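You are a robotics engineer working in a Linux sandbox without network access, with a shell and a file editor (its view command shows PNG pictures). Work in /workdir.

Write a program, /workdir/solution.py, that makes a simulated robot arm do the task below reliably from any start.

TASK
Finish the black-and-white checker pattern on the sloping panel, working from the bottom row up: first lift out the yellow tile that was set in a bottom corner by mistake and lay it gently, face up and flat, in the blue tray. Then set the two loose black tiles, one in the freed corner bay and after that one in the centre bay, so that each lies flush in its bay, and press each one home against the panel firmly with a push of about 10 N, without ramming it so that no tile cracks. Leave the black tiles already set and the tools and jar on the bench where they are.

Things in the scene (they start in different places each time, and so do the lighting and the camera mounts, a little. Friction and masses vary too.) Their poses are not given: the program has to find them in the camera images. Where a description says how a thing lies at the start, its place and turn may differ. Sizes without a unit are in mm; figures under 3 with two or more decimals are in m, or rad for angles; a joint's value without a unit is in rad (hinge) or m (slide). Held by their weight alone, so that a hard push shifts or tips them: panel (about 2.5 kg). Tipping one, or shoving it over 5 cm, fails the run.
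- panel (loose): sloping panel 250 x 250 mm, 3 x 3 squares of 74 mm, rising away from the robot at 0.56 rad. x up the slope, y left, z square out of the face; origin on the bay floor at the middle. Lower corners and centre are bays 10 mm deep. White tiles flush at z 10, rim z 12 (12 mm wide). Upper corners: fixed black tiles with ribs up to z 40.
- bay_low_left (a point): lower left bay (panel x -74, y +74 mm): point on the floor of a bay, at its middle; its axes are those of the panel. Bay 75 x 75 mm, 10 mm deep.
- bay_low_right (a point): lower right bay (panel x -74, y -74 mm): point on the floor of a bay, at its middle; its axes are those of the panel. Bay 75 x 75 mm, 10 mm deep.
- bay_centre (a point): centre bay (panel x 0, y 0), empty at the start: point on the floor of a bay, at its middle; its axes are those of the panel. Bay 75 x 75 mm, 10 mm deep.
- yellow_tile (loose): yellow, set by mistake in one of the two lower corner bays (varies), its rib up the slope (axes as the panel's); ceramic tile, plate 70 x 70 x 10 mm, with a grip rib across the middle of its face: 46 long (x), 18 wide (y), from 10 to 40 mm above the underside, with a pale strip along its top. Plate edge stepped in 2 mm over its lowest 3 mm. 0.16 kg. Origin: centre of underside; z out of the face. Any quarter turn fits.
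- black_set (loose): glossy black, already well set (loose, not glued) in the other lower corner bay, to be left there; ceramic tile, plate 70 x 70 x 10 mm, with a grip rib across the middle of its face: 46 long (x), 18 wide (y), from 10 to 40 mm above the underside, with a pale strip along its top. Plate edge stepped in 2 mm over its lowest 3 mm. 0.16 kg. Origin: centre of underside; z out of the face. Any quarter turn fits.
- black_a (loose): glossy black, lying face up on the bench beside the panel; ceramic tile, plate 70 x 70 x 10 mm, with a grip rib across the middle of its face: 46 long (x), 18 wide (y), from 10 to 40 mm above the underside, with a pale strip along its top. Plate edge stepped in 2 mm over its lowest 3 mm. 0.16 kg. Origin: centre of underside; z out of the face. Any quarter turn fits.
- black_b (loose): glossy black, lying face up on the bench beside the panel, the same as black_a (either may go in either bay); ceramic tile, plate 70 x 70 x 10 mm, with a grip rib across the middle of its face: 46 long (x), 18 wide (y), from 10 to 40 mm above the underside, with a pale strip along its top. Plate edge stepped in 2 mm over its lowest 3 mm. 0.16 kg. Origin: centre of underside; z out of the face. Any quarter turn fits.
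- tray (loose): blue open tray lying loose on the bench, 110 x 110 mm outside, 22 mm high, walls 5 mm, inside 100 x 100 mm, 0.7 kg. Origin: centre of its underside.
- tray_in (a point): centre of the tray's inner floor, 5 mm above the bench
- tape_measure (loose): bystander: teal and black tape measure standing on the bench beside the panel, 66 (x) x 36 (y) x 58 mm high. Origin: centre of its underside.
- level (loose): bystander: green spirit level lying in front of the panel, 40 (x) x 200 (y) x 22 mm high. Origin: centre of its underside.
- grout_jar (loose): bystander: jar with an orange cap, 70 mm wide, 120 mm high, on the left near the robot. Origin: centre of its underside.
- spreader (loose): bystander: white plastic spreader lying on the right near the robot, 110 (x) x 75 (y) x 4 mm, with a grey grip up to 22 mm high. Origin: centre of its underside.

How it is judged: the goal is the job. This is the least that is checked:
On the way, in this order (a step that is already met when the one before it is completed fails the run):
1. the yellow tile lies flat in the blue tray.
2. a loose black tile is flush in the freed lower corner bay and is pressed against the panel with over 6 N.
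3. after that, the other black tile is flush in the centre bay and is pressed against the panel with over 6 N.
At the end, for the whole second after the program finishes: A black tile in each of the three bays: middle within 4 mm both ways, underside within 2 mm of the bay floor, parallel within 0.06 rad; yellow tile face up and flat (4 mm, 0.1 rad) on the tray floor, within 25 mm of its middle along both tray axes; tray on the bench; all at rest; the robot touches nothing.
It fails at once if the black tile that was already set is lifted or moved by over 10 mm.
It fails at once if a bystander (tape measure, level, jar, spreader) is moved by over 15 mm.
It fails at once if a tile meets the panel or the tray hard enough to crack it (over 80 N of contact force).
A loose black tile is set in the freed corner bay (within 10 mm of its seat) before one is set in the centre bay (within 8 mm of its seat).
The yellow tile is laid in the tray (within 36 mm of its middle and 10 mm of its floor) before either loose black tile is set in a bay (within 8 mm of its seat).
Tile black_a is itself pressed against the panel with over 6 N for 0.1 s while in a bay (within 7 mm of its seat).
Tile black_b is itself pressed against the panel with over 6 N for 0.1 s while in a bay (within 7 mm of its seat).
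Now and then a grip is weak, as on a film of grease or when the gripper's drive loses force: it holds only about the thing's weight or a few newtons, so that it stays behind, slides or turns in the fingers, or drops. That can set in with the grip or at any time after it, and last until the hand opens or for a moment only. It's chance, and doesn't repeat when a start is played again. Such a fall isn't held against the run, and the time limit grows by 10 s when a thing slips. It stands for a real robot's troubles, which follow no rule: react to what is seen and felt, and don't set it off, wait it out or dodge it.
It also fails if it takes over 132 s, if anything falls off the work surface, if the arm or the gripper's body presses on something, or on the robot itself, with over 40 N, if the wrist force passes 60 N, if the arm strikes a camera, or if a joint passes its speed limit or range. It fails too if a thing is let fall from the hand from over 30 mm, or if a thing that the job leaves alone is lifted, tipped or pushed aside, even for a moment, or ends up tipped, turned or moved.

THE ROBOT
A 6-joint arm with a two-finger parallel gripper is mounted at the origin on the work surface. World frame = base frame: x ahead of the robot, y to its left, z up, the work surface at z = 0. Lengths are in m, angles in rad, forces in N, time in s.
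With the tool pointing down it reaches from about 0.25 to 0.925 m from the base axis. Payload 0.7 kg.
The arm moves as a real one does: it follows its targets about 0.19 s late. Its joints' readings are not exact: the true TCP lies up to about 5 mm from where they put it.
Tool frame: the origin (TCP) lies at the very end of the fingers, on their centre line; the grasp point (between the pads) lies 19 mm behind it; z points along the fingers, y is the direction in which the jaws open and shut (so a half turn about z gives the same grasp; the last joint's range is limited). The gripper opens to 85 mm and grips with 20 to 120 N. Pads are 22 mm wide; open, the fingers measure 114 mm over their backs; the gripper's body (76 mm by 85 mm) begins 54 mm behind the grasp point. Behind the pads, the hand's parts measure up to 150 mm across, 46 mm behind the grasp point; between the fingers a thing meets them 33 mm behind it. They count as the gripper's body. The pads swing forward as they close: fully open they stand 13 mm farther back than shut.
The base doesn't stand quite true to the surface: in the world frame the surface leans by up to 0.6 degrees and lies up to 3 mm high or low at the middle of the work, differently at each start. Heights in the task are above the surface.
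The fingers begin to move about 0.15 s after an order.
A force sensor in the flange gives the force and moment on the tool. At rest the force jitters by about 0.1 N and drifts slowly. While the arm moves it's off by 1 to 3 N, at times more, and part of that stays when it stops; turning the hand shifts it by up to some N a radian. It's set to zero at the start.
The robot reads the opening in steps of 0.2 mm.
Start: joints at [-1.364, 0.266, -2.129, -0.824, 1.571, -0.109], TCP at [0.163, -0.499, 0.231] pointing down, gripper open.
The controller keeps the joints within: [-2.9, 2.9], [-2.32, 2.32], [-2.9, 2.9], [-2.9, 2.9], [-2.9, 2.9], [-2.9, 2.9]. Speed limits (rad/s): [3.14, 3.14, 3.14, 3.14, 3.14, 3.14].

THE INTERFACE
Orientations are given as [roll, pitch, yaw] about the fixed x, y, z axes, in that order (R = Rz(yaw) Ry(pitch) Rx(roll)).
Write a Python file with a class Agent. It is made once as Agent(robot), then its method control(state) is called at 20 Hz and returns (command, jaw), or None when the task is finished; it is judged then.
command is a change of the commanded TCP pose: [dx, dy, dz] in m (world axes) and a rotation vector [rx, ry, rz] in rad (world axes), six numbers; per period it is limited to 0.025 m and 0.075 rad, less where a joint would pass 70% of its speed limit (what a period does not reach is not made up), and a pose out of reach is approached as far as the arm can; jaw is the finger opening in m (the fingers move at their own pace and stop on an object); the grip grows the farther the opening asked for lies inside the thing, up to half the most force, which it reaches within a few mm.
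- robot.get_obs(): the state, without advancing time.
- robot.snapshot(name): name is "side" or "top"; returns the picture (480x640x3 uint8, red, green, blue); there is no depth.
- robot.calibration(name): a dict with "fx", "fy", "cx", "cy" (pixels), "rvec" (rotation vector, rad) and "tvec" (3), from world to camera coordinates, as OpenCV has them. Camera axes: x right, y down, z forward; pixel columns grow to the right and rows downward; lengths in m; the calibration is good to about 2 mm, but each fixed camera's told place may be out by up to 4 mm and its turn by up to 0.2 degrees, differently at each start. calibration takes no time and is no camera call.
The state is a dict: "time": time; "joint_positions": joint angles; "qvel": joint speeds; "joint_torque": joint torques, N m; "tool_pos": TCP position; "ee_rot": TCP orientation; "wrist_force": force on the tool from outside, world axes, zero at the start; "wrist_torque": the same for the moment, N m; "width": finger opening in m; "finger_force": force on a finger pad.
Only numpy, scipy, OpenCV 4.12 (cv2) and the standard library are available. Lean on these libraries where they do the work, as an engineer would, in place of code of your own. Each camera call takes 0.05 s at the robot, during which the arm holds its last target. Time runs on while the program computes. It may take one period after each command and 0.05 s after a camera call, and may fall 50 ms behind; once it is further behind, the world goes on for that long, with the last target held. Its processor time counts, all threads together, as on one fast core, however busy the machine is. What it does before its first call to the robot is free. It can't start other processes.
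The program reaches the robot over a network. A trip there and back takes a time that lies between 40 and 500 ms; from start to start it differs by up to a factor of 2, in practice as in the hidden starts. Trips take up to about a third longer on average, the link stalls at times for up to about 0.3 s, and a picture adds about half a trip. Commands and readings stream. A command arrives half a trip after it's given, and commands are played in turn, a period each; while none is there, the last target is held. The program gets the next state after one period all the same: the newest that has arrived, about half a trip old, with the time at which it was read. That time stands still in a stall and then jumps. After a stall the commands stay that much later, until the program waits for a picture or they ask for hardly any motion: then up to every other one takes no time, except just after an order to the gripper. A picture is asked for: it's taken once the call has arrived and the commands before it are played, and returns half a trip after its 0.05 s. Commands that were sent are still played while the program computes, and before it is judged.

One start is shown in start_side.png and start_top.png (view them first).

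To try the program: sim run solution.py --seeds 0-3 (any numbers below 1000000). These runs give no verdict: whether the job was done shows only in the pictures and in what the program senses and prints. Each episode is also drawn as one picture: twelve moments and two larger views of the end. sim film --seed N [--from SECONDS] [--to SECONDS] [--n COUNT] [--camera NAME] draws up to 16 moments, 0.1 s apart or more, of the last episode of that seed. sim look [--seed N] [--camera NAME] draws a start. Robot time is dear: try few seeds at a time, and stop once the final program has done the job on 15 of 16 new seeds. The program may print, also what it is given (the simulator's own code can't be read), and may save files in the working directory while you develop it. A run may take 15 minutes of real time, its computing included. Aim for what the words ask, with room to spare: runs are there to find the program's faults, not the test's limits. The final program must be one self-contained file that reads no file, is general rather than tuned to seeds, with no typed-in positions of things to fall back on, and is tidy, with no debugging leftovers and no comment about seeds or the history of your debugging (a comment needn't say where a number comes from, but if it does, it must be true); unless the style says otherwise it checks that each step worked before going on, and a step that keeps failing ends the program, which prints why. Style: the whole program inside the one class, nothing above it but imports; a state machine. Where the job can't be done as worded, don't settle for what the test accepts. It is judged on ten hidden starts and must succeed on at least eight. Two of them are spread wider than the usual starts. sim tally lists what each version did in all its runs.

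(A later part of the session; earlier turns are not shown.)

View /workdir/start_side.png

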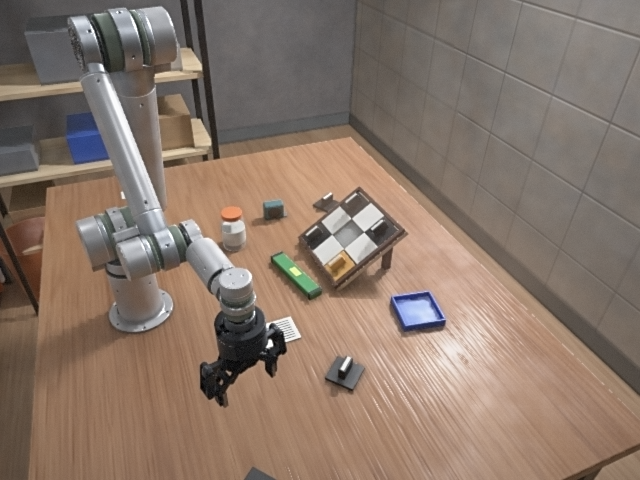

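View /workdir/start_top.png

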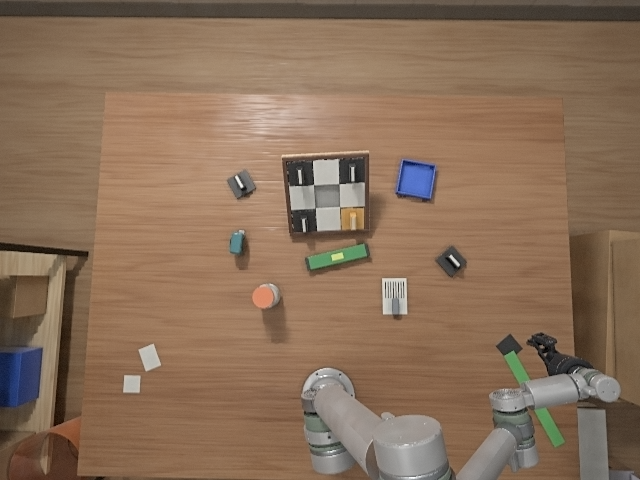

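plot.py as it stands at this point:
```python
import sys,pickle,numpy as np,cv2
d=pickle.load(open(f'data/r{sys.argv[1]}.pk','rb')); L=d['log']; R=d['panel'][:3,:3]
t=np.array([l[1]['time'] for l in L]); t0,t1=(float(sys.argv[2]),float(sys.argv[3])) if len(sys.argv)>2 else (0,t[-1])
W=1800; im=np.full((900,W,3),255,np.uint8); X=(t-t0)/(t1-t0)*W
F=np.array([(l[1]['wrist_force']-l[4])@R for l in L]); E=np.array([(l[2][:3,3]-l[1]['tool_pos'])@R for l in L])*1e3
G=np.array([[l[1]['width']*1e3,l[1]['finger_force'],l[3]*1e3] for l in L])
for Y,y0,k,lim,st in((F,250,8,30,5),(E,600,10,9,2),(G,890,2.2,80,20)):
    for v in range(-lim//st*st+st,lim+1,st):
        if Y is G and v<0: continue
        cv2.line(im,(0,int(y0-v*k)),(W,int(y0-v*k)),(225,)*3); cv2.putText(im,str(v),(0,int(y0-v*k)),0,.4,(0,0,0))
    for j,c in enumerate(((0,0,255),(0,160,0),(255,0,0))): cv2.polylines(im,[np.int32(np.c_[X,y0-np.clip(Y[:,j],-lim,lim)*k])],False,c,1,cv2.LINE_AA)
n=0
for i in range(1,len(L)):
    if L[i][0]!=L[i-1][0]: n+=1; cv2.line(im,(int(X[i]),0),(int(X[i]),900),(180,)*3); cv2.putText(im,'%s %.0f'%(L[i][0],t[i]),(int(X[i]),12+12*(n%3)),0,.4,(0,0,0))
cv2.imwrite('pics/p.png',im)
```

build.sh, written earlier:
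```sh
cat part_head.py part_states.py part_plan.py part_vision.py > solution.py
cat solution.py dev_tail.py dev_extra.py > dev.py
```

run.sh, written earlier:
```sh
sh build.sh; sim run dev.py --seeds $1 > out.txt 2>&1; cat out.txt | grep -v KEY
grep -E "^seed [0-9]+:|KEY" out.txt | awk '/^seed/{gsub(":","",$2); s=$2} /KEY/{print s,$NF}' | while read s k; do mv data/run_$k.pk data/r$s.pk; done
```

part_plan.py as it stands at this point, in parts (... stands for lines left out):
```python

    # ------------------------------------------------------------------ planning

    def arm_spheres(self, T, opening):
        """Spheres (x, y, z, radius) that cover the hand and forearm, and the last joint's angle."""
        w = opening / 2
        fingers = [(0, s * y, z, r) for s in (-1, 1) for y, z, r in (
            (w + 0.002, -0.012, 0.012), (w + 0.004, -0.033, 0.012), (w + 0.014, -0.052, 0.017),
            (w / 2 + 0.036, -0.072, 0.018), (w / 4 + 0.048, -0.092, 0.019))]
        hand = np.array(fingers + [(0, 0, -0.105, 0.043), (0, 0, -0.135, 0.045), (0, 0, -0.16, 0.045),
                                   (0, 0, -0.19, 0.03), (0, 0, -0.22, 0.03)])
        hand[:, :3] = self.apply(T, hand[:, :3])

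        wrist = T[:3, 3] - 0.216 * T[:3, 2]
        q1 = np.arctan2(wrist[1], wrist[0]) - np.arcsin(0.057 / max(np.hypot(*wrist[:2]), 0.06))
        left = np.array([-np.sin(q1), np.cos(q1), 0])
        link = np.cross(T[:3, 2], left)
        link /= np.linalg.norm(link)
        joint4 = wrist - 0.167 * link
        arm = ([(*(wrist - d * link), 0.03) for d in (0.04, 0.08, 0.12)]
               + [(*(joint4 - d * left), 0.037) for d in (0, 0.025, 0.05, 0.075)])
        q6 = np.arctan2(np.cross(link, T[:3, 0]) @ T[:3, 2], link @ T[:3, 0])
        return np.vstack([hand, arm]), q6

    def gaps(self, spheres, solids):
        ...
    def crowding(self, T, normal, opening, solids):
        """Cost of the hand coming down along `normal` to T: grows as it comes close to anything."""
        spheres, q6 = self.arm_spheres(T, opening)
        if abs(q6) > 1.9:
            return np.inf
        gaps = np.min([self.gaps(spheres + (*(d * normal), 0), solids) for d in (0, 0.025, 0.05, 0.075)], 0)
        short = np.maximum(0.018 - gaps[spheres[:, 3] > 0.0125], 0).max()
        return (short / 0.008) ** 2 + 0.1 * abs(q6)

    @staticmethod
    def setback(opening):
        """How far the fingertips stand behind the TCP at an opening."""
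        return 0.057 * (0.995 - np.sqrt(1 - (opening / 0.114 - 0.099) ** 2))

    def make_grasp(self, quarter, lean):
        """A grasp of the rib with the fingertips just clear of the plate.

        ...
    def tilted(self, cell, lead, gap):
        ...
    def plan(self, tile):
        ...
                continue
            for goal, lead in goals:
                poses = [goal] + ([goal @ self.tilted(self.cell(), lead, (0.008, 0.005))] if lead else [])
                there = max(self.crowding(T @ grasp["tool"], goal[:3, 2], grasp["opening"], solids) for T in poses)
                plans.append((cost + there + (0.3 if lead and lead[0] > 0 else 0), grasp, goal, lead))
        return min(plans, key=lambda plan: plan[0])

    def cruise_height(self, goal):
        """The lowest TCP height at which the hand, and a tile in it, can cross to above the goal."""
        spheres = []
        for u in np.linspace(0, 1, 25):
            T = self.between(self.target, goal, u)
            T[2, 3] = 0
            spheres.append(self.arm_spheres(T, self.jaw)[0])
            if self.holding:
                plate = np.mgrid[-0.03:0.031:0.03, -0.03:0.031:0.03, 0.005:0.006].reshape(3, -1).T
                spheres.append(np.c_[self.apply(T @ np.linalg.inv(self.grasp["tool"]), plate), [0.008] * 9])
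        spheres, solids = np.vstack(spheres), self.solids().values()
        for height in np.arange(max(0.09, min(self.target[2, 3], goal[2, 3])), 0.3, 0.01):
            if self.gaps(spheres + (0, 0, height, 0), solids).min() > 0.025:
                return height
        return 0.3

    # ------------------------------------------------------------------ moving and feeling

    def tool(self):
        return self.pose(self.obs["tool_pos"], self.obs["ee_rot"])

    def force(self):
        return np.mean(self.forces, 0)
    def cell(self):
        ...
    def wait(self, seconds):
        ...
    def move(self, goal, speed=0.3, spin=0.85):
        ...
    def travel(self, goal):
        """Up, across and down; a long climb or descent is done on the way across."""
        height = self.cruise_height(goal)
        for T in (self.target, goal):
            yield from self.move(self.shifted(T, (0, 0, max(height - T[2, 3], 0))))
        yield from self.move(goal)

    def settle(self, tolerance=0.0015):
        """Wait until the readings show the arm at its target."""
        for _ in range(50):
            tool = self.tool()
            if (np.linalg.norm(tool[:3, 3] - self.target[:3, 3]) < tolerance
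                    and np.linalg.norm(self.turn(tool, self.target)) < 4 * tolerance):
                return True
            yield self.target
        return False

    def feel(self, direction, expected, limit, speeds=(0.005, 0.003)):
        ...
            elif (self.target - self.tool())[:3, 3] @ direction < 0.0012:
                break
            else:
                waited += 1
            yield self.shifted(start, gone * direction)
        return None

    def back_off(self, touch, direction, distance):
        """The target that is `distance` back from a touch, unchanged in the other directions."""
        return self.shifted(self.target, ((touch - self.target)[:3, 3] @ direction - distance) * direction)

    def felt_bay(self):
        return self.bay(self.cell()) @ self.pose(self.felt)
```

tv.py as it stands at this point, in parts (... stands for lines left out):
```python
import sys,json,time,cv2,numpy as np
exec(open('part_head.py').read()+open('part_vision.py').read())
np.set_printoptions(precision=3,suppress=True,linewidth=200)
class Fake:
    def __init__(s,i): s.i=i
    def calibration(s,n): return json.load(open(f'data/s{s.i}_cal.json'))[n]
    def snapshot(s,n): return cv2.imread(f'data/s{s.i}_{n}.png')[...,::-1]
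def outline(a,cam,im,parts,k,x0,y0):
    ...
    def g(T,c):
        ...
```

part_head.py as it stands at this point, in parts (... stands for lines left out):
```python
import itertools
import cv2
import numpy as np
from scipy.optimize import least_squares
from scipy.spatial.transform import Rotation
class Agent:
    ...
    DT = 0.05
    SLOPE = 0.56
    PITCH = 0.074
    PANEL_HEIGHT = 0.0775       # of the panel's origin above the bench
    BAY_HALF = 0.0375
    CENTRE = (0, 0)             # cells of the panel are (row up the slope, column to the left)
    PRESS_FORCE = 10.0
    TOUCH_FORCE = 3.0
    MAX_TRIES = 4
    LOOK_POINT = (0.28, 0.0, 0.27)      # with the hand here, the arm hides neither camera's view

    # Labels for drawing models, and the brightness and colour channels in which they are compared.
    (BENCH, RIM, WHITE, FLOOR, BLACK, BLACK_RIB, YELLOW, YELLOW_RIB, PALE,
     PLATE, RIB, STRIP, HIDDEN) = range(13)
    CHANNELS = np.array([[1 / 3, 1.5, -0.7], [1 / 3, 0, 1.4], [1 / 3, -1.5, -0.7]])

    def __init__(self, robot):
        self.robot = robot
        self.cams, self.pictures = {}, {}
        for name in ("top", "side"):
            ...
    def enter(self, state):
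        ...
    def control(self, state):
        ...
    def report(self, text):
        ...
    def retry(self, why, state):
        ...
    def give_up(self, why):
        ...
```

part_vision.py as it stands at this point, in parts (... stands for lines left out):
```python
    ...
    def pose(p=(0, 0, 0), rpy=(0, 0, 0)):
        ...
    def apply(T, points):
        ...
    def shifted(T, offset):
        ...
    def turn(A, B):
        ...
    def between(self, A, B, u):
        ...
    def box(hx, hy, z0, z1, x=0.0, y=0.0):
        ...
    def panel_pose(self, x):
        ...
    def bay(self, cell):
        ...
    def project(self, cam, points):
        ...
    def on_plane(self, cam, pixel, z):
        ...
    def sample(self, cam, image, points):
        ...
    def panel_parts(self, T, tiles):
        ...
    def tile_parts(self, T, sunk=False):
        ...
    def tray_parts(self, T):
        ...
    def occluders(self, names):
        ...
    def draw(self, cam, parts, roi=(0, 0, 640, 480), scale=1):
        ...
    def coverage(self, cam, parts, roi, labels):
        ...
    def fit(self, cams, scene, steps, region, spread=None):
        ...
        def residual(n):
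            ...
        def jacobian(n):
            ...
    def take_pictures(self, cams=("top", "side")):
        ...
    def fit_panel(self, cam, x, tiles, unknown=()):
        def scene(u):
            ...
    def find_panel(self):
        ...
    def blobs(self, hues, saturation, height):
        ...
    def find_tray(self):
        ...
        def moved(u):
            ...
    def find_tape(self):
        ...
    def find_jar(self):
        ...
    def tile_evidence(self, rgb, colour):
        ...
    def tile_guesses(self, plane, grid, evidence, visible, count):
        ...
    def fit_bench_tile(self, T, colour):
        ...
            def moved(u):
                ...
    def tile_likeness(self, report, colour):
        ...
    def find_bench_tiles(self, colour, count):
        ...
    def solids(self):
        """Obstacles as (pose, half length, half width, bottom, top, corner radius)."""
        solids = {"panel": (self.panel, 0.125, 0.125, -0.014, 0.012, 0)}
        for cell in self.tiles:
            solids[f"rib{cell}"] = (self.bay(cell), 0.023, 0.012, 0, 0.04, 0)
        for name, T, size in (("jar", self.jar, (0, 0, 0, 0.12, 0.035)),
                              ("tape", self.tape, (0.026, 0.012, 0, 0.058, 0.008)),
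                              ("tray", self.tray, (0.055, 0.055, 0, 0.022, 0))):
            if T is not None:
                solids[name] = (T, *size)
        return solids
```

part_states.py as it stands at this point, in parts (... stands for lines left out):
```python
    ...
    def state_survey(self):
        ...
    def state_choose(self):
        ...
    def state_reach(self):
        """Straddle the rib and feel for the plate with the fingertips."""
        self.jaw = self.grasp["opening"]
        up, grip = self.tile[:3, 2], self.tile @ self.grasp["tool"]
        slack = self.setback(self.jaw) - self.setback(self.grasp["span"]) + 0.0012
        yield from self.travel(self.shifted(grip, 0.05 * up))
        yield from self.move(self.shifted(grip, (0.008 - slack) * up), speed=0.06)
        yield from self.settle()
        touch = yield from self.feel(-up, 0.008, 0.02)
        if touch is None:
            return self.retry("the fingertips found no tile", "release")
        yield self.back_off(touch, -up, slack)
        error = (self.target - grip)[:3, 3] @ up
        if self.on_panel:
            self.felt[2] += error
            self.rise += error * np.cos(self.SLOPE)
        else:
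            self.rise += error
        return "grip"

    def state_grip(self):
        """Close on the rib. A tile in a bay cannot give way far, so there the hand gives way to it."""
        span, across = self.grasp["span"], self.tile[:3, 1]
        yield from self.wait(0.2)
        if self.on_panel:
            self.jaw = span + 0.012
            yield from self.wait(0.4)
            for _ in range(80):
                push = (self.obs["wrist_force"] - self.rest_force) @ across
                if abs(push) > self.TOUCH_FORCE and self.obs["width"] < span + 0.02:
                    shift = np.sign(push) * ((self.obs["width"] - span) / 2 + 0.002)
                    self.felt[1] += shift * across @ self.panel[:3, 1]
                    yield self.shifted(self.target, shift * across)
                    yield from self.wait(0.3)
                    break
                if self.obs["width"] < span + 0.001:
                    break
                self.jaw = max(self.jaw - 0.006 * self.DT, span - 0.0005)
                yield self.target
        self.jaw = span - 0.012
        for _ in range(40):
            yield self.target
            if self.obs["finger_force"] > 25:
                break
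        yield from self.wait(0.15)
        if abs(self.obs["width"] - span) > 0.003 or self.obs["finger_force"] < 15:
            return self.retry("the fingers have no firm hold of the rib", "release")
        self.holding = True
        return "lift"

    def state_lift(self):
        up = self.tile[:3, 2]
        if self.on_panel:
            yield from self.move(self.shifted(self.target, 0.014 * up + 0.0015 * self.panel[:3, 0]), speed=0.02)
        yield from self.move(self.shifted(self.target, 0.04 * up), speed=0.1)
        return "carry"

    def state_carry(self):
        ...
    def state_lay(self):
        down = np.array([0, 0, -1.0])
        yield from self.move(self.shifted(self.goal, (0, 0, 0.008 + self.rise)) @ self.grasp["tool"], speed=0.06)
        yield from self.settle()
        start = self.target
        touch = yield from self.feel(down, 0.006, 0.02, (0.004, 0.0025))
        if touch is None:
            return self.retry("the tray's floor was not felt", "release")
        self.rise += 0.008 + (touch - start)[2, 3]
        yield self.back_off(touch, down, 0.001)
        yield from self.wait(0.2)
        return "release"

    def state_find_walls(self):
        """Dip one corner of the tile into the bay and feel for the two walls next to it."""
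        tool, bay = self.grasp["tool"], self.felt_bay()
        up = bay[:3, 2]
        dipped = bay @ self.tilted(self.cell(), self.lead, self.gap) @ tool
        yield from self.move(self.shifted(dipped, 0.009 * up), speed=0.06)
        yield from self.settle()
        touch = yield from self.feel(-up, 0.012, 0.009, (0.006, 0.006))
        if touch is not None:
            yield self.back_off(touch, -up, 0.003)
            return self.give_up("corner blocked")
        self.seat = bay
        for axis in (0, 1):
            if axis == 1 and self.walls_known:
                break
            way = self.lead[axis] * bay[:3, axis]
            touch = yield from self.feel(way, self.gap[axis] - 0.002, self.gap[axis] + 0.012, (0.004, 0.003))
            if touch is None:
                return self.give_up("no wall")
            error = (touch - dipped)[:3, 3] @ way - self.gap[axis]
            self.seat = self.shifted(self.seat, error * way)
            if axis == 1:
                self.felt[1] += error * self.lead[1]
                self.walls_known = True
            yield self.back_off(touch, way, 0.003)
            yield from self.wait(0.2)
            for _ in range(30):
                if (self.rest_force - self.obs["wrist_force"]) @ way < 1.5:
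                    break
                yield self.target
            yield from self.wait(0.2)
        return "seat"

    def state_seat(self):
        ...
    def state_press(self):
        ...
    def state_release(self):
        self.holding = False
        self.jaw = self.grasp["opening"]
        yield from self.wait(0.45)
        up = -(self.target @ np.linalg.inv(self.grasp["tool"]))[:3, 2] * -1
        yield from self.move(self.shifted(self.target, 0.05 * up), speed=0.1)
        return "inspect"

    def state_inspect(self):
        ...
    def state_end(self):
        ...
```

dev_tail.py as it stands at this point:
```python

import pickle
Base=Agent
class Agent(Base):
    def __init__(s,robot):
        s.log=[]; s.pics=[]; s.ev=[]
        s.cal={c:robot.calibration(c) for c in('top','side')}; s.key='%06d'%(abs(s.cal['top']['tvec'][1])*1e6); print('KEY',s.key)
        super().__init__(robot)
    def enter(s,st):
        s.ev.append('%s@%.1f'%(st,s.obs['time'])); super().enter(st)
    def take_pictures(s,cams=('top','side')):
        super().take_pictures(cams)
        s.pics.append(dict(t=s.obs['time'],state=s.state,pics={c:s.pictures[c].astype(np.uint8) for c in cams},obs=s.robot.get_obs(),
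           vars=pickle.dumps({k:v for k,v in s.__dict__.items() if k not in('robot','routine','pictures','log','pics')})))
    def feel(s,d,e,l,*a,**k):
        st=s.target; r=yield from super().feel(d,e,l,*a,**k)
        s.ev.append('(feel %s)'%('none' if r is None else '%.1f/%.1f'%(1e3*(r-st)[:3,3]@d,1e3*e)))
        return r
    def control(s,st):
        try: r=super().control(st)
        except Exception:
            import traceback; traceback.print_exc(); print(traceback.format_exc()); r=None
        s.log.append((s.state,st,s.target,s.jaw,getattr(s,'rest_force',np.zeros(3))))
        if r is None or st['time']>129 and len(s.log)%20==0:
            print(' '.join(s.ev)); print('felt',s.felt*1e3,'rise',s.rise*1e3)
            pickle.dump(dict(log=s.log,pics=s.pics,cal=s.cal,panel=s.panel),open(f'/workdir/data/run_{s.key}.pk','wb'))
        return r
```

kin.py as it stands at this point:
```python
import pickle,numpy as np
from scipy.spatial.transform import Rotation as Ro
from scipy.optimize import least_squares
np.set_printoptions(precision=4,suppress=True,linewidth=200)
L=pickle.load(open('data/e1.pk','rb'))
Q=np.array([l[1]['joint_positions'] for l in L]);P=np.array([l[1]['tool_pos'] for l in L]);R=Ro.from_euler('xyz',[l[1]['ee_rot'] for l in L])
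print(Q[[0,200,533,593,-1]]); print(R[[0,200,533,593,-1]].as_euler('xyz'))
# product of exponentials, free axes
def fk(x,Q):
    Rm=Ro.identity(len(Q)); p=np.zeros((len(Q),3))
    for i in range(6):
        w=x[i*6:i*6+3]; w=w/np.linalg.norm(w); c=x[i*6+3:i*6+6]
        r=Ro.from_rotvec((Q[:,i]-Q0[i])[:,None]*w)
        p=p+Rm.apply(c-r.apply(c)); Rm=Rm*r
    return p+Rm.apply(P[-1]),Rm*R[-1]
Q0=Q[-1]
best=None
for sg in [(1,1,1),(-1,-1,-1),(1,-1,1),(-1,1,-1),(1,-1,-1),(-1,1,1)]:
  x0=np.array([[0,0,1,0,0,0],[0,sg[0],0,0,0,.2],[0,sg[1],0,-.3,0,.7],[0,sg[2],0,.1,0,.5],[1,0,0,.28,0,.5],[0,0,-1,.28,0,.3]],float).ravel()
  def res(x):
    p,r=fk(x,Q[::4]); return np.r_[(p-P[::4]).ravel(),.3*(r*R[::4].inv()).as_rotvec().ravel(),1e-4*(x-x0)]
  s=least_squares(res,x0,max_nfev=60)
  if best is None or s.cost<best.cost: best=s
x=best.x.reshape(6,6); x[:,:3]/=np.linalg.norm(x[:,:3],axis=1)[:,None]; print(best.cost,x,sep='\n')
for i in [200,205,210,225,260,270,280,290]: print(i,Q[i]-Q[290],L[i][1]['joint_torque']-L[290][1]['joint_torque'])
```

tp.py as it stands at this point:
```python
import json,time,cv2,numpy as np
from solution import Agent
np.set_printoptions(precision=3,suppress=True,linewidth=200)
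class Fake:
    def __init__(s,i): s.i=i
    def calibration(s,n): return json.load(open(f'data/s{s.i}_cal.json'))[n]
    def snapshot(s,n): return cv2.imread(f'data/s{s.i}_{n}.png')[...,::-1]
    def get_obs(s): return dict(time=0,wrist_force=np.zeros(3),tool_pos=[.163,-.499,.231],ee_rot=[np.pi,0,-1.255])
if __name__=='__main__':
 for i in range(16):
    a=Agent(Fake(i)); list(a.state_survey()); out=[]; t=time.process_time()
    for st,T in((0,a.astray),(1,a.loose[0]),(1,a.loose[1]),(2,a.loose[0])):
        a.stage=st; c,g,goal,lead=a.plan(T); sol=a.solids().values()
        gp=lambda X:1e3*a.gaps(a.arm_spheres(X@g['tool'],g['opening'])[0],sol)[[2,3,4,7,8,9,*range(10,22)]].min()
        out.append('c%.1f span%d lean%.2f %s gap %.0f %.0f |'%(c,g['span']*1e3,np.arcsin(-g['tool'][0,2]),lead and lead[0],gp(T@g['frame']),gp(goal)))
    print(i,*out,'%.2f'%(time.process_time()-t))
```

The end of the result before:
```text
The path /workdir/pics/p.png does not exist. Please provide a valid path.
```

```bash
cd /workdir; python3 plot.py 7
```

View /workdir/pics/p.png

View /workdir/pics/film_31_7.png

View /workdir/pics/film_31_0.png

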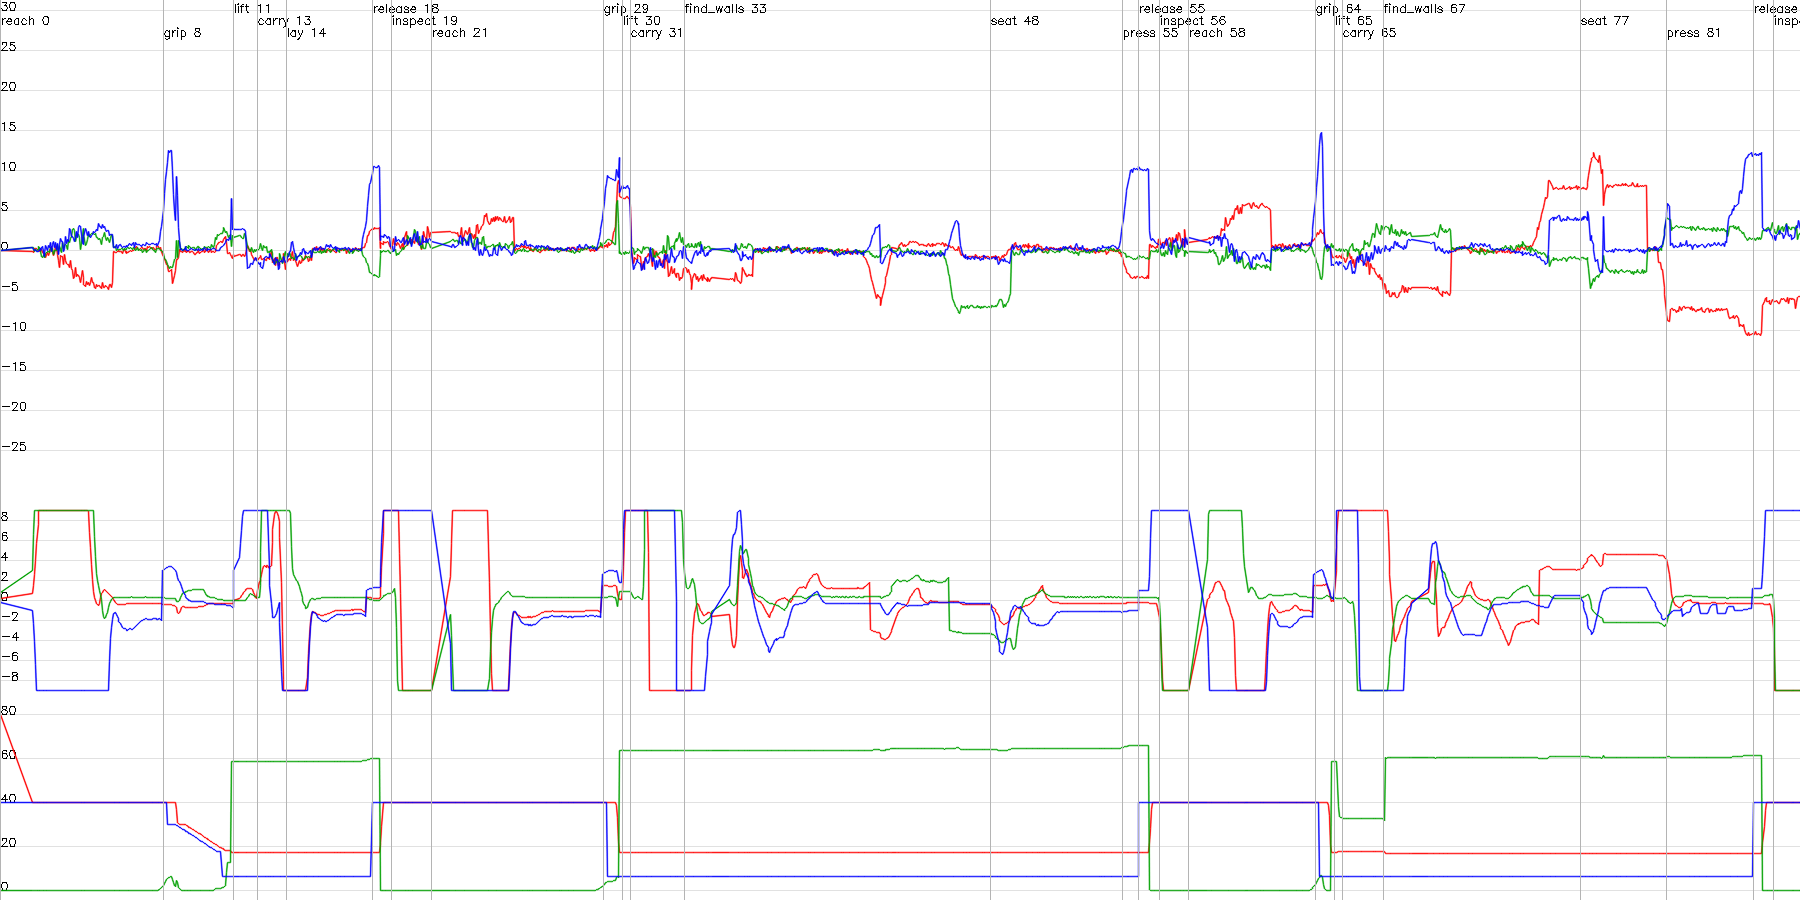

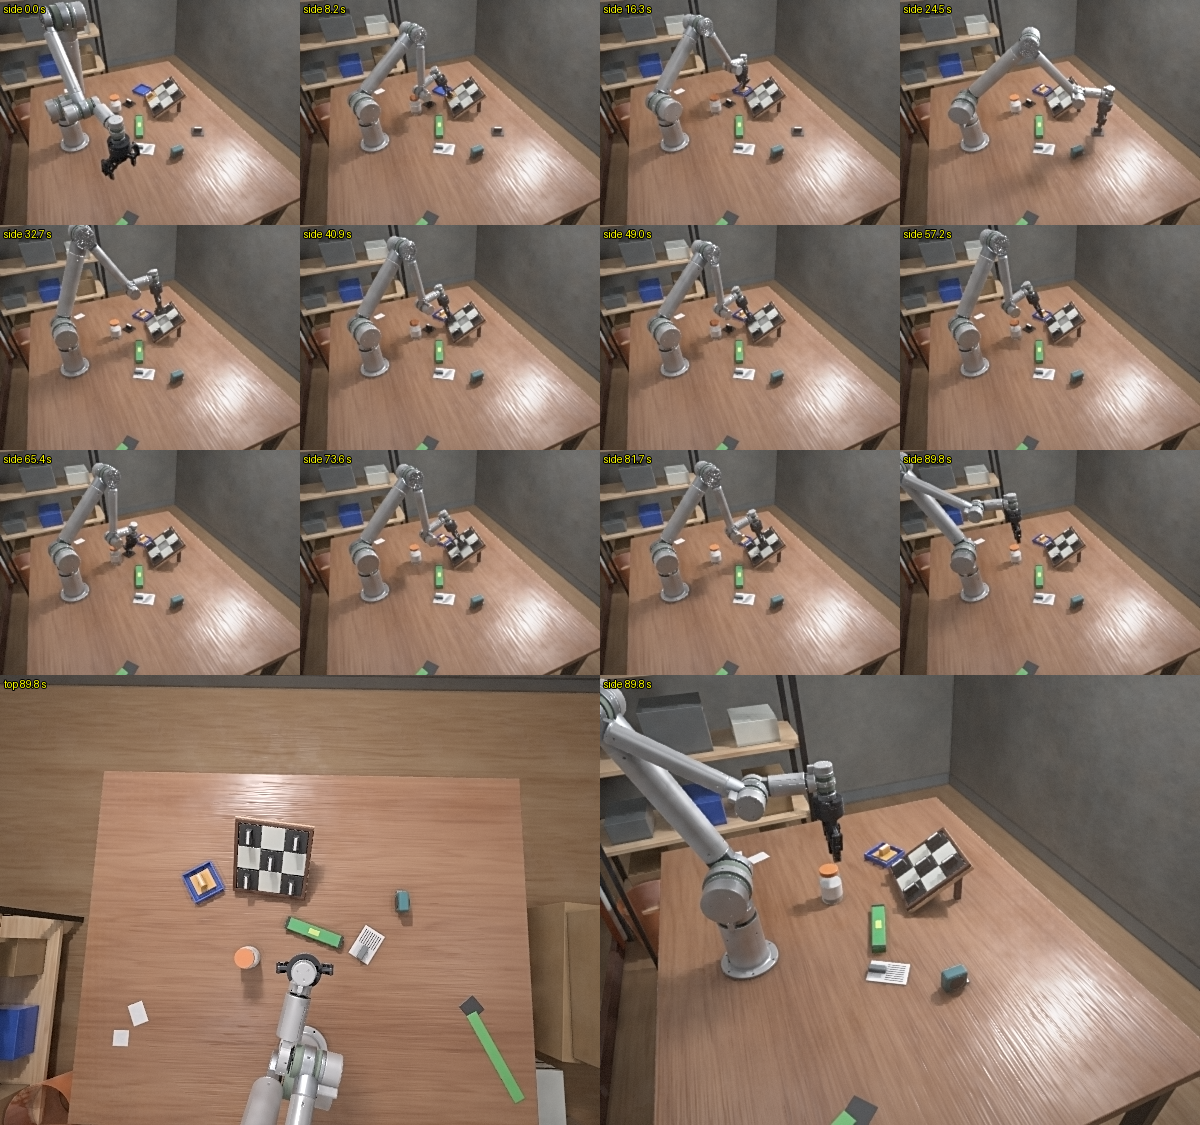

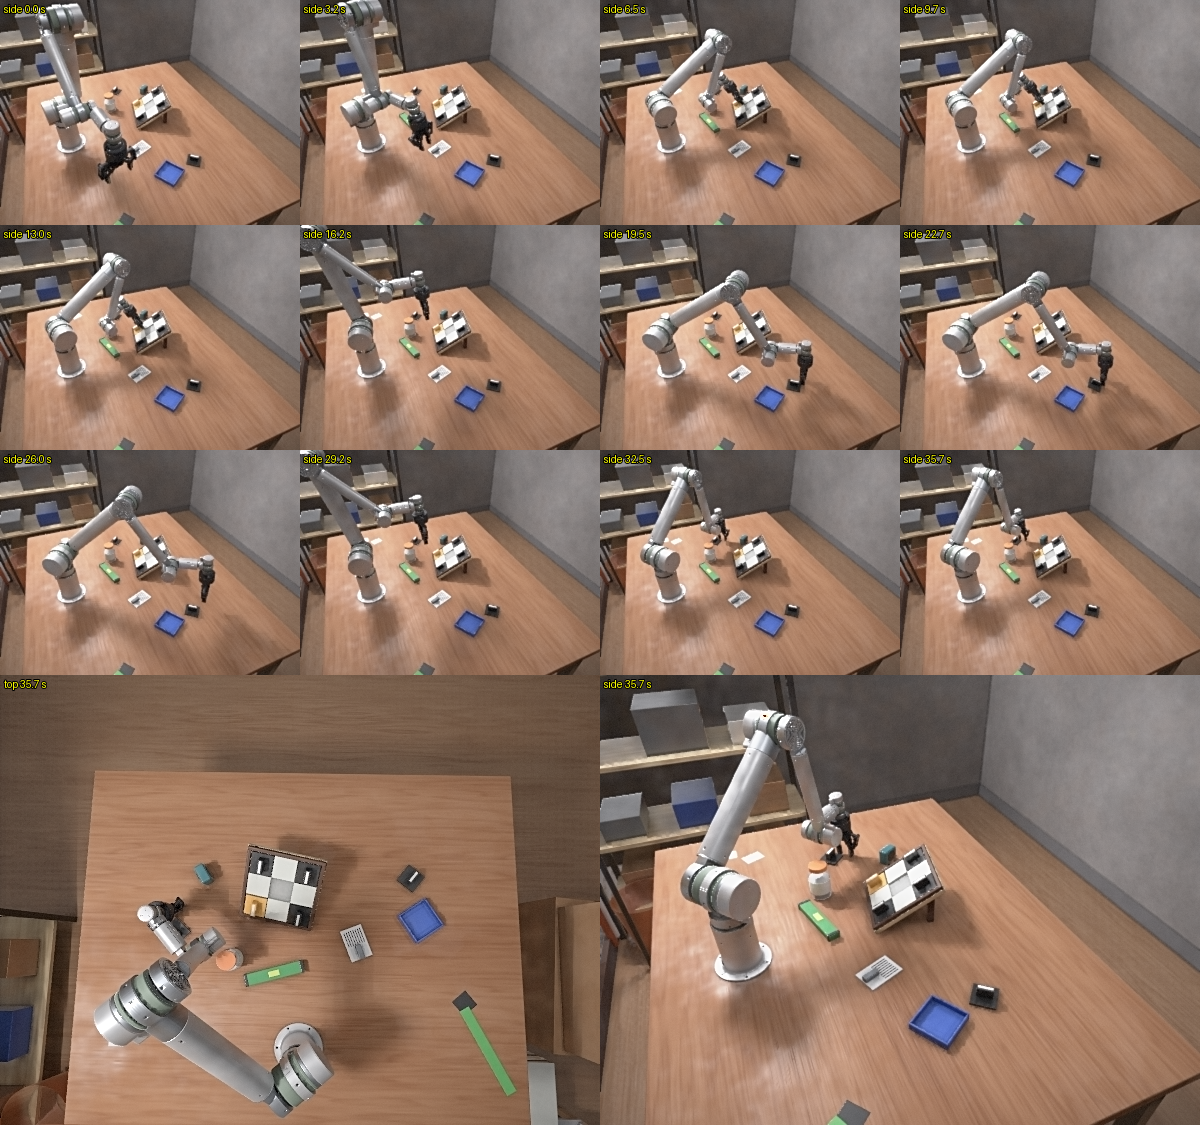

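```bash
cd /workdir; python3 - <<'E'
import re
s=open('part_plan.py').read()
a=s.index('    def arm_spheres'); b=s.index('    def gaps')
s=s[:a]+'''    def wrist(self, T):
        """For a TCP pose: the wrist's centre, the centre and axis of joint 4, and the link between them."""
        centre = T[:3, 3] - 0.216 * T[:3, 2]
        q1 = np.arctan2(centre[1], centre[0]) - np.arcsin(0.057 / max(np.hypot(*centre[:2]), 0.06))
        left = np.array([-np.sin(q1), np.cos(q1), 0])
        link = np.cross(T[:3, 2], left)
        link /= np.linalg.norm(link)
        return centre, centre - 0.167 * link, left, link

    def joints(self, T):
        _, joint4, left, link = self.wrist(T)
        out = np.array([left[1], -left[0], 0])
        r, h = joint4 @ out, joint4[2] - self.SHOULDER
        upper, fore = 0.4606, 0.3438
        bend = np.arccos(np.clip((r * r + h * h - upper ** 2 - fore ** 2) / (2 * upper * fore), -1, 1))
        q2 = np.arctan2(r, h) - np.arctan2(fore * np.sin(bend), upper + fore * np.cos(bend))
        return np.array([np.arctan2(out[1], out[0]), q2, -bend, np.arctan2(link @ out, link[2]) - q2 - bend,
                         np.arccos(T[:3, 2] @ left),
                         np.arctan2(np.cross(link, T[:3, 0]) @ T[:3, 2], link @ T[:3, 0])])

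    def unfolded(self, T):
        """T, moved away from the base as far as it takes to keep the elbow within its range."""
        _, joint4, left, _ = self.wrist(T)
        out = np.array([left[1], -left[0], 0])
        least = np.sqrt(max(0.165 ** 2 - (joint4[2] - self.SHOULDER) ** 2, 0))
        return self.shifted(T, max(least - joint4 @ out, 0) * out)

    def arm_spheres(self, T, opening):
        """Spheres (x, y, z, radius) that cover the hand and the wrist; the first four are the pads."""
        w = opening / 2
        fingers = [(0, s * y, z, r) for y, z, r in (
            (w + 0.002, -0.012, 0.012), (w + 0.004, -0.033, 0.012), (w + 0.014, -0.052, 0.017),
            (w / 2 + 0.036, -0.072, 0.018), (w / 4 + 0.048, -0.092, 0.019)) for s in (-1, 1)]
        hand = np.array(fingers + [(0, 0, -0.105, 0.043), (0, 0, -0.135, 0.045), (0, 0, -0.16, 0.045),
                                   (0, 0, -0.19, 0.03), (0, 0, -0.22, 0.03)])
        hand[:, :3] = self.apply(T, hand[:, :3])
        centre, joint4, left, link = self.wrist(T)
        return np.vstack([hand, [(*(centre - d * link), 0.03) for d in (0.04, 0.08, 0.12)],
                          [(*(joint4 - d * left), 0.037) for d in (0, 0.025, 0.05, 0.075)]])

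'''+s[b:]
a=s.index('        spheres, q6 = self.arm'); b=s.index('    @staticmethod\n    def setback')
s=s[:a]+'''        hover = self.shifted(T, self.HOVER * normal)
        q = np.array([self.joints(T), self.joints(hover)])
        if abs(q[:, 5]).max() > 1.9:
            return np.inf
        spheres = self.arm_spheres(T, opening)[4:]
        gap = self.gaps(np.vstack([spheres + (*(d * normal), 0) for d in (0, 0.025, 0.05, 0.075)]), solids).min()
        strain = max(abs(q[:, 2:4]).max() - 2.8, abs(q[:, 1]).max() - 2.22, 0.3 - abs(q[:, 2]).min(), 0)
        return (max(0.018 - gap, 0) / 0.008) ** 2 + 100 * strain + 0.1 * abs(q[0, 5])

'''+s[b:]
a=s.index('    def cruise_height'); b=s.index('    # ------------------------------------------------------------------ moving')
s=s[:a]+'''    def route(self, goal):
        """Two poses for the lowest crossing to above the goal that clears everything on the bench."""
        solids = self.solids().values()
        plate = np.mgrid[-0.03:0.031:0.03, -0.03:0.031:0.03, 0.005:0.006].reshape(3, -1).T
        for height in np.arange(0.09, 0.3, 0.02):
            ends = [self.unfolded(self.shifted(T, (0, 0, max(height - T[2, 3], 0)))) for T in (self.target, goal)]
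            spheres = []
            for T in self.path(*ends):
                spheres.append(self.arm_spheres(T, self.jaw))
                if self.holding:
                    spheres.append(np.c_[self.apply(T @ np.linalg.inv(self.grasp["tool"]), plate), [0.008] * 9])
            gaps = self.gaps(np.vstack(spheres), solids).reshape(self.PATH_POINTS, -1).min(1)
            if gaps.min() > 0.02 and gaps[2:-2].min() > 0.03:
                break
        return ends

    def path(self, start, goal):
        inner = np.linspace(0, 1, self.PATH_POINTS)[1:-1]
        return [start] + [self.unfolded(self.between(start, goal, u)) for u in inner] + [goal]

'''+s[b:]
a=s.index('    def move('); b=s.index('    def settle')
s=s[:a]+'''    def move(self, goal, speed=0.45, spin=1.3):
        """A move that starts and ends smoothly, within these peak speeds and those of the joints."""
        distance = np.linalg.norm((goal - self.target)[:3, 3])
        angle = np.linalg.norm(self.turn(self.target, goal))
        if distance + angle < 1e-4:
            return
        poses = self.path(self.target, goal) if distance > 0.06 else [self.target, goal]
        clock = np.cumsum([0] + [
            max(np.linalg.norm((B - A)[:3, 3]) / speed, np.linalg.norm(self.turn(A, B)) / spin,
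                abs(self.joints(B) - self.joints(A)).max() / self.JOINT_SPEED)
            for A, B in zip(poses, poses[1:])])
        count = int(np.ceil(max(1.5 * clock[-1], 1.5 * np.sqrt(distance)) / self.DT))
        for u in np.arange(1, count + 1) / count:
            place = np.interp(u * u * (3 - 2 * u) * clock[-1], clock, np.arange(len(poses)))
            i = min(int(place), len(poses) - 2)
            yield self.between(poses[i], poses[i + 1], place - i)

    def travel(self, goal):
        for T in (*self.route(goal), goal):
            yield from self.move(T)

'''+s[b:]
a=s.index('    def back_off'); b=s.index('    def felt_bay')
s=s[:a]+'''    def back_off(self, touch, direction, distance, check=True):
        """Retreat to `distance` from a touch. The joints stick under load, so they need a jerk back."""
        rest = self.shifted(self.target, ((touch - self.target)[:3, 3] @ direction - distance) * direction)
        for jerk in (0.005, 0.008):
            for _ in range(5):
                yield self.shifted(rest, -jerk * direction)
            for i in range(16):
                yield rest
                if not check or i > 3 and np.linalg.norm(self.force() - self.rest_force) < 2:
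                    return

'''+s[b:]
open('part_plan.py','w').write(s)

s=open('part_head.py').read()
s=s.replace("    MAX_TRIES = 4\n","    MAX_TRIES = 4\n    SHOULDER = 0.255            # height of joint 2\n    JOINT_SPEED = 1.7\n    PATH_POINTS = 20\n    HOVER = 0.045               # fast moves end this far from where the hand is going\n")
open('part_head.py','w').write(s)

s=open('part_vision.py').read()
s=s.replace('''        solids = {"panel": (self.panel, 0.125, 0.125, -0.014, 0.012, 0)}''','''        solids = {"panel": (self.panel, 0.125, 0.125, -0.014, 0.012, 0), "base": (np.eye(4), 0, 0, 0, 0.31, 0.06)}''')
open('part_vision.py','w').write(s)

s=open('part_states.py').read()
s=s.replace('''        yield self.back_off(touch, -up, slack)
''','''        yield from self.back_off(touch, -up, slack, check=self.on_panel)
''').replace('''        yield from self.wait(0.2)
        if self.on_panel:''','''        if self.on_panel:''')
s=s.replace("self.shifted(grip, 0.05 * up)","self.shifted(grip, self.HOVER * up)").replace("speed=0.06","speed=0.09").replace("speed=0.02)","speed=0.03)").replace("speed=0.1)","speed=0.15)").replace("spin=0.3","spin=0.45")
s=s.replace('''        yield self.back_off(touch, down, 0.001)
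        yield from self.wait(0.2)
''','''        yield from self.back_off(touch, down, 0.0, check=False)
''').replace("yield self.back_off(touch, -up, 0.003)","yield from self.back_off(touch, -up, 0.003)")
a=s.index("            yield self.back_off(touch, way"); b=s.index('        return "seat"')
s=s[:a]+"            yield from self.back_off(touch, way, 0.003)\n"+s[b:]
open('part_states.py','w').write(s)
E
cat > dev_tail.py <<'E'

import pickle
Base=Agent
class Agent(Base):
    def __init__(s,robot):
        s.ev=[]; cal={c:robot.calibration(c) for c in('top','side')}; s.key='%06d'%(abs(cal['top']['tvec'][1])*1e6); print('KEY',s.key)
        s.f=open(f'/workdir/data/run_{s.key}.pk','wb'); pickle.dump(('cal',cal),s.f)
        super().__init__(robot)
    def flush(s):
        if s.ev: print('   ',' '.join(s.ev)); s.ev=[]
    def report(s,t): s.flush(); super().report(t)
    def enter(s,st):
        if st=='choose': s.flush(); pickle.dump(('panel',s.panel),s.f)
        s.ev.append('%s@%.0f'%(st,s.obs['time'])); super().enter(st)
    def take_pictures(s,cams=('top','side')):
        super().take_pictures(cams)
        pickle.dump(('pic',dict(t=s.obs['time'],state=s.state,pics={c:s.pictures[c].astype(np.uint8) for c in cams},obs=s.robot.get_obs(),
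           vars={k:v for k,v in s.__dict__.items() if k not in('robot','routine','pictures','f')})),s.f)
    def feel(s,d,e,l,*a,**k):
        st=s.target; r=yield from super().feel(d,e,l,*a,**k)
        s.ev.append('(%s)'%('-' if r is None else '%+.1f'%(1e3*((r-st)[:3,3]@d-e))))
        return r
    def settle(s,*a,**k):
        r=yield from super().settle(*a,**k)
        if not r: s.ev.append('UNSETTLED')
        return r
    def control(s,st):
        try: r=super().control(st)
        except Exception:
            import traceback; print(traceback.format_exc()); r=None
        pickle.dump(('log',(s.state,st,s.target,s.jaw,getattr(s,'rest_force',np.zeros(3)))),s.f); s.f.flush()
        if r is None: s.flush()
        return r
E
cat > dev_extra.py <<'E'
    def state_find_walls(s):
        yield from s.wait(.5); s.take_pictures(('side',))
        r=yield from super().state_find_walls()
        if r=='seat':
            s.ev.append('seat%s'%np.round(1e3*(np.linalg.inv(s.bay(s.cell()))@s.seat)[:3,3],1))
        return r
E
cat > ld.py <<'E'
import pickle
def load(n):
    d=dict(log=[],pic=[],panel=[],cal=[]); f=open(f'data/r{n}.pk','rb')
    while True:
        try: k,v=pickle.load(f)
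        except Exception: return d
        d[k].append(v)
E
sed -i "s/^d=pickle.load.*/from ld import load; d=load(sys.argv[1]); L=d['log']; R=d['panel'][0][:3,:3]/" plot.py
sed -i "s/)\[0\],sol)\[\[2,3,4,7,8,9,\*range(10,22)\]\]/),sol)[4:]/" tp.py
sh build.sh; python3 - <<'E'
from tp import *
import pickle
a=Agent(Fake(0)); L=pickle.load(open('data/e1.pk','rb'))
print(max(abs(a.joints(a.pose(l[1]['tool_pos'],l[1]['ee_rot']))-l[1]['joint_positions']).max() for l in L))
E
python3 tp.py | cut -c1-200; sh run.sh 0,1,10,14; python3 plot.py 0
```

View /workdir/pics/p.png

```text
0.3080474924100569
0 c0.1 span18 lean-0.00 None gap 34 29 | c0.1 span18 lean-0.00 -1 gap 55 34 | c0.1 span18 lean-0.00 -1 gap 70 34 | c0.0 span18 lean-0.00 -1 gap 55 34 | 0.15
1 c0.6 span18 lean0.15 None gap 35 30 | c1.0 span18 lean0.15 1 gap 94 35 | c1.0 span18 lean0.15 1 gap 74 35 | c0.4 span18 lean-0.00 1 gap 100 34 | 0.12
2 c0.1 span18 lean-0.00 None gap 34 29 | c0.1 span18 lean-0.00 -1 gap 325 34 | c0.1 span18 lean-0.00 -1 gap 228 34 | c0.1 span18 lean-0.00 -1 gap 325 34 | 0.12
3 c0.0 span18 lean-0.00 None gap 34 29 | c0.1 span18 lean-0.00 -1 gap 133 34 | c0.2 span18 lean-0.00 -1 gap 48 34 | c0.1 span18 lean-0.00 -1 gap 133 34 | 0.10
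4 c0.0 span18 lean-0.00 None gap 34 29 | c0.1 span18 lean-0.00 -1 gap 60 34 | c0.0 span18 lean-0.00 -1 gap 58 34 | c0.1 span18 lean-0.00 -1 gap 60 34 | 0.13
5 c1.2 span18 lean0.30 None gap 35 30 | c1.6 span18 lean0.30 1 gap 35 35 | c1.6 span18 lean0.30 1 gap 99 35 | c0.4 span18 lean-0.00 1 gap 35 34 | 0.10
6 c0.0 span18 lean-0.00 None gap 34 29 | c0.0 span18 lean-0.00 -1 gap 57 34 | c0.1 span18 lean-0.00 -1 gap 242 34 | c0.0 span18 lean-0.00 -1 gap 57 34 | 0.15
7 c0.6 span18 lean0.15 None gap 27 30 | c1.7 span18 lean0.30 -1 gap 13 35 | c0.9 span18 lean0.15 1 gap 127 28 | c1.7 span18 lean0.30 -1 gap 13 35 | 0.12
8 c0.0 span18 lean-0.00 None gap 34 29 | c0.4 span18 lean-0.00 1 gap 114 34 | c0.3 span18 lean-0.00 1 gap 70 34 | c0.1 span18 lean-0.00 -1 gap 114 34 | 0.13
9 c0.0 span18 lean-0.00 None gap 34 29 | c0.0 span18 lean-0.00 -1 gap 62 34 | c0.0 span18 lean-0.00 -1 gap 80 34 | c0.1 span18 lean-0.00 -1 gap 62 34 | 0.12
10 c0.1 span18 lean-0.00 None gap 34 29 | c0.3 span18 lean-0.00 1 gap 72 34 | c1.2 span18 lean0.30 -1 gap 20 35 | c0.0 span18 lean-0.00 -1 gap 72 34 | 0.14
11 c0.0 span18 lean-0.00 None gap 34 29 | c0.1 span18 lean-0.00 -1 gap 21 34 | c0.1 span18 lean-0.00 -1 gap 18 34 | c0.1 span18 lean-0.00 -1 gap 21 34 | 0.13
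12 c0.7 span18 lean0.15 None gap 25 30 | c0.9 span18 lean0.15 1 gap 73 26 | c1.1 span18 lean0.15 1 gap 27 26 | c0.3 span18 lean-0.00 1 gap 60 34 | 0.12
13 c0.6 span18 lean-0.00 None gap 34 29 | c0.4 span18 lean-0.00 1 gap 41 34 | c0.4 span18 lean-0.00 1 gap 81 34 | c0.1 span18 lean-0.00 -1 gap 41 34 | 0.10
14 c0.1 span18 lean-0.00 None gap 34 29 | c0.2 span18 lean-0.00 -1 gap 35 34 | c0.2 span18 lean-0.00 -1 gap 17 34 | c0.2 span18 lean-0.00 -1 gap 35 34 | 0.11
15 c0.7 span18 lean0.15 None gap 31 30 | c0.8 span18 lean0.15 -1 gap 214 32 | c0.8 span18 lean0.15 -1 gap 305 32 | c0.3 span18 lean-0.00 -1 gap 184 34 | 0.10
seed 0: ran (96.84 s, 0.74 s of it while the program computed)
  peaks (forces smoothed over 0.04 s; joint_speed as a share of its limit): {'wrist_N': 15.81, 'joint_speed': 0.53}
  printed:
        survey@0
        choose@0 reach@0 (-4.2) grip@8 lift@12 carry@13 lay@16 (+4.2) release@22 inspect@23
        choose@25 reach@25 (+0.7) grip@33 lift@34 carry@34 find_walls@37 (-) (-1.4) (+3.3) seat[3.4 1.3 3.9] seat@49 (-2.5) press@53
    [ 59.6 s] pressed with 13.3 N, +2.5 mm from the expected depth
        release@60 inspect@61
        choose@63 reach@63 (-4.5) grip@69 lift@70 carry@70 find_walls@72 (-) (-1.5) seat[3.5 1.3 3.9] seat@80 (-2.2) press@84
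    [ 91.2 s] pressed with 12.8 N, +2.2 mm from the expected depth
        release@91 inspect@92 end@94
seed 1: ran (92.68 s, 0.78 s of it while the program computed)
  peaks (forces smoothed over 0.04 s; joint_speed as a share of its limit): {'wrist_N': 16.14, 'joint_speed': 0.53}
  printed:
        survey@0
        choose@0 reach@0 (-1.0) grip@8 lift@12 carry@13 lay@16 (+3.6) release@22 inspect@23
        choose@25 reach@25 (-0.7) grip@32 lift@33 carry@33 find_walls@36 (-) (+1.4) (+2.0) seat[-0.6 -0.  -0.1] seat@47 (-0.8) press@52
    [ 58.6 s] pressed with 14.5 N, +0.8 mm from the expected depth
        release@59 inspect@60
        choose@61 reach@61 (-0.2) grip@69 lift@70 carry@70 find_walls@72 (-) (+5.7) seat[ 3.7 -0.  -0.1] seat@82 (-1.5) press@87
    [ 87.4 s] pressed with 11.4 N, +1.5 mm from the expected depth
        release@87 inspect@88 end@90
seed 10: ran (109.19 s, 0.85 s of it while the program computed)
  peaks (forces smoothed over 0.04 s; joint_speed as a share of its limit): {'wrist_N': 15.09, 'joint_speed': 0.53}
  printed:
        survey@0
        choose@0 reach@0 (+0.1) grip@10 lift@13 carry@14 lay@17 (+3.0) release@23 inspect@24
        choose@26 reach@26 (-2.7) grip@33 lift@34 carry@34 find_walls@37 (-) (+6.8) (+2.1) seat[4.8 0.1 1.2] seat@50 (+0.7) press@57
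    [ 63.3 s] pressed with 13.3 N, -0.7 mm from the expected depth
        release@63 inspect@64
        choose@66 reach@66 (+4.9) grip@76 lift@77 carry@77 find_walls@80 (-) (+4.4) seat[-2.4  0.1  1.2] seat@90 (+2.7) press@97
    [104.1 s] pressed with 14.5 N, -2.7 mm from the expected depth
        release@104 inspect@105 end@106
seed 14: ran (74.97 s, 1.1 s of it while the program computed)
  peaks (forces smoothed over 0.04 s; joint_speed as a share of its limit): {'wrist_N': 15.66, 'joint_speed': 0.53}
  printed:
        survey@0
        choose@0 reach@0 (-2.1) grip@8 lift@11 carry@12 lay@15 (+3.8) release@21 inspect@22
        choose@24 reach@24 (-2.1) grip@31 lift@32 carry@32
    [ 32.7 s] the tile slipped out of the fingers
        release@33 inspect@34
        choose@35 reach@35 (+0.5) grip@43 lift@44 carry@44 find_walls@46 (-) (+3.3) (+2.3) seat[-1.3 -0.3  1.5] seat@58 (-1.5) press@63
    [ 69.6 s] pressed with 12.6 N, +1.5 mm from the expected depth
        release@70 inspect@71 end@72
seed 0 drawn, picture: /workdir/pics/film_35_0.png
seed 1 drawn, picture: /workdir/pics/film_35_1.png
seed 10 drawn, picture: /workdir/pics/film_35_10.png
seed 14 drawn, picture: /workdir/pics/film_35_14.png
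4 run
```

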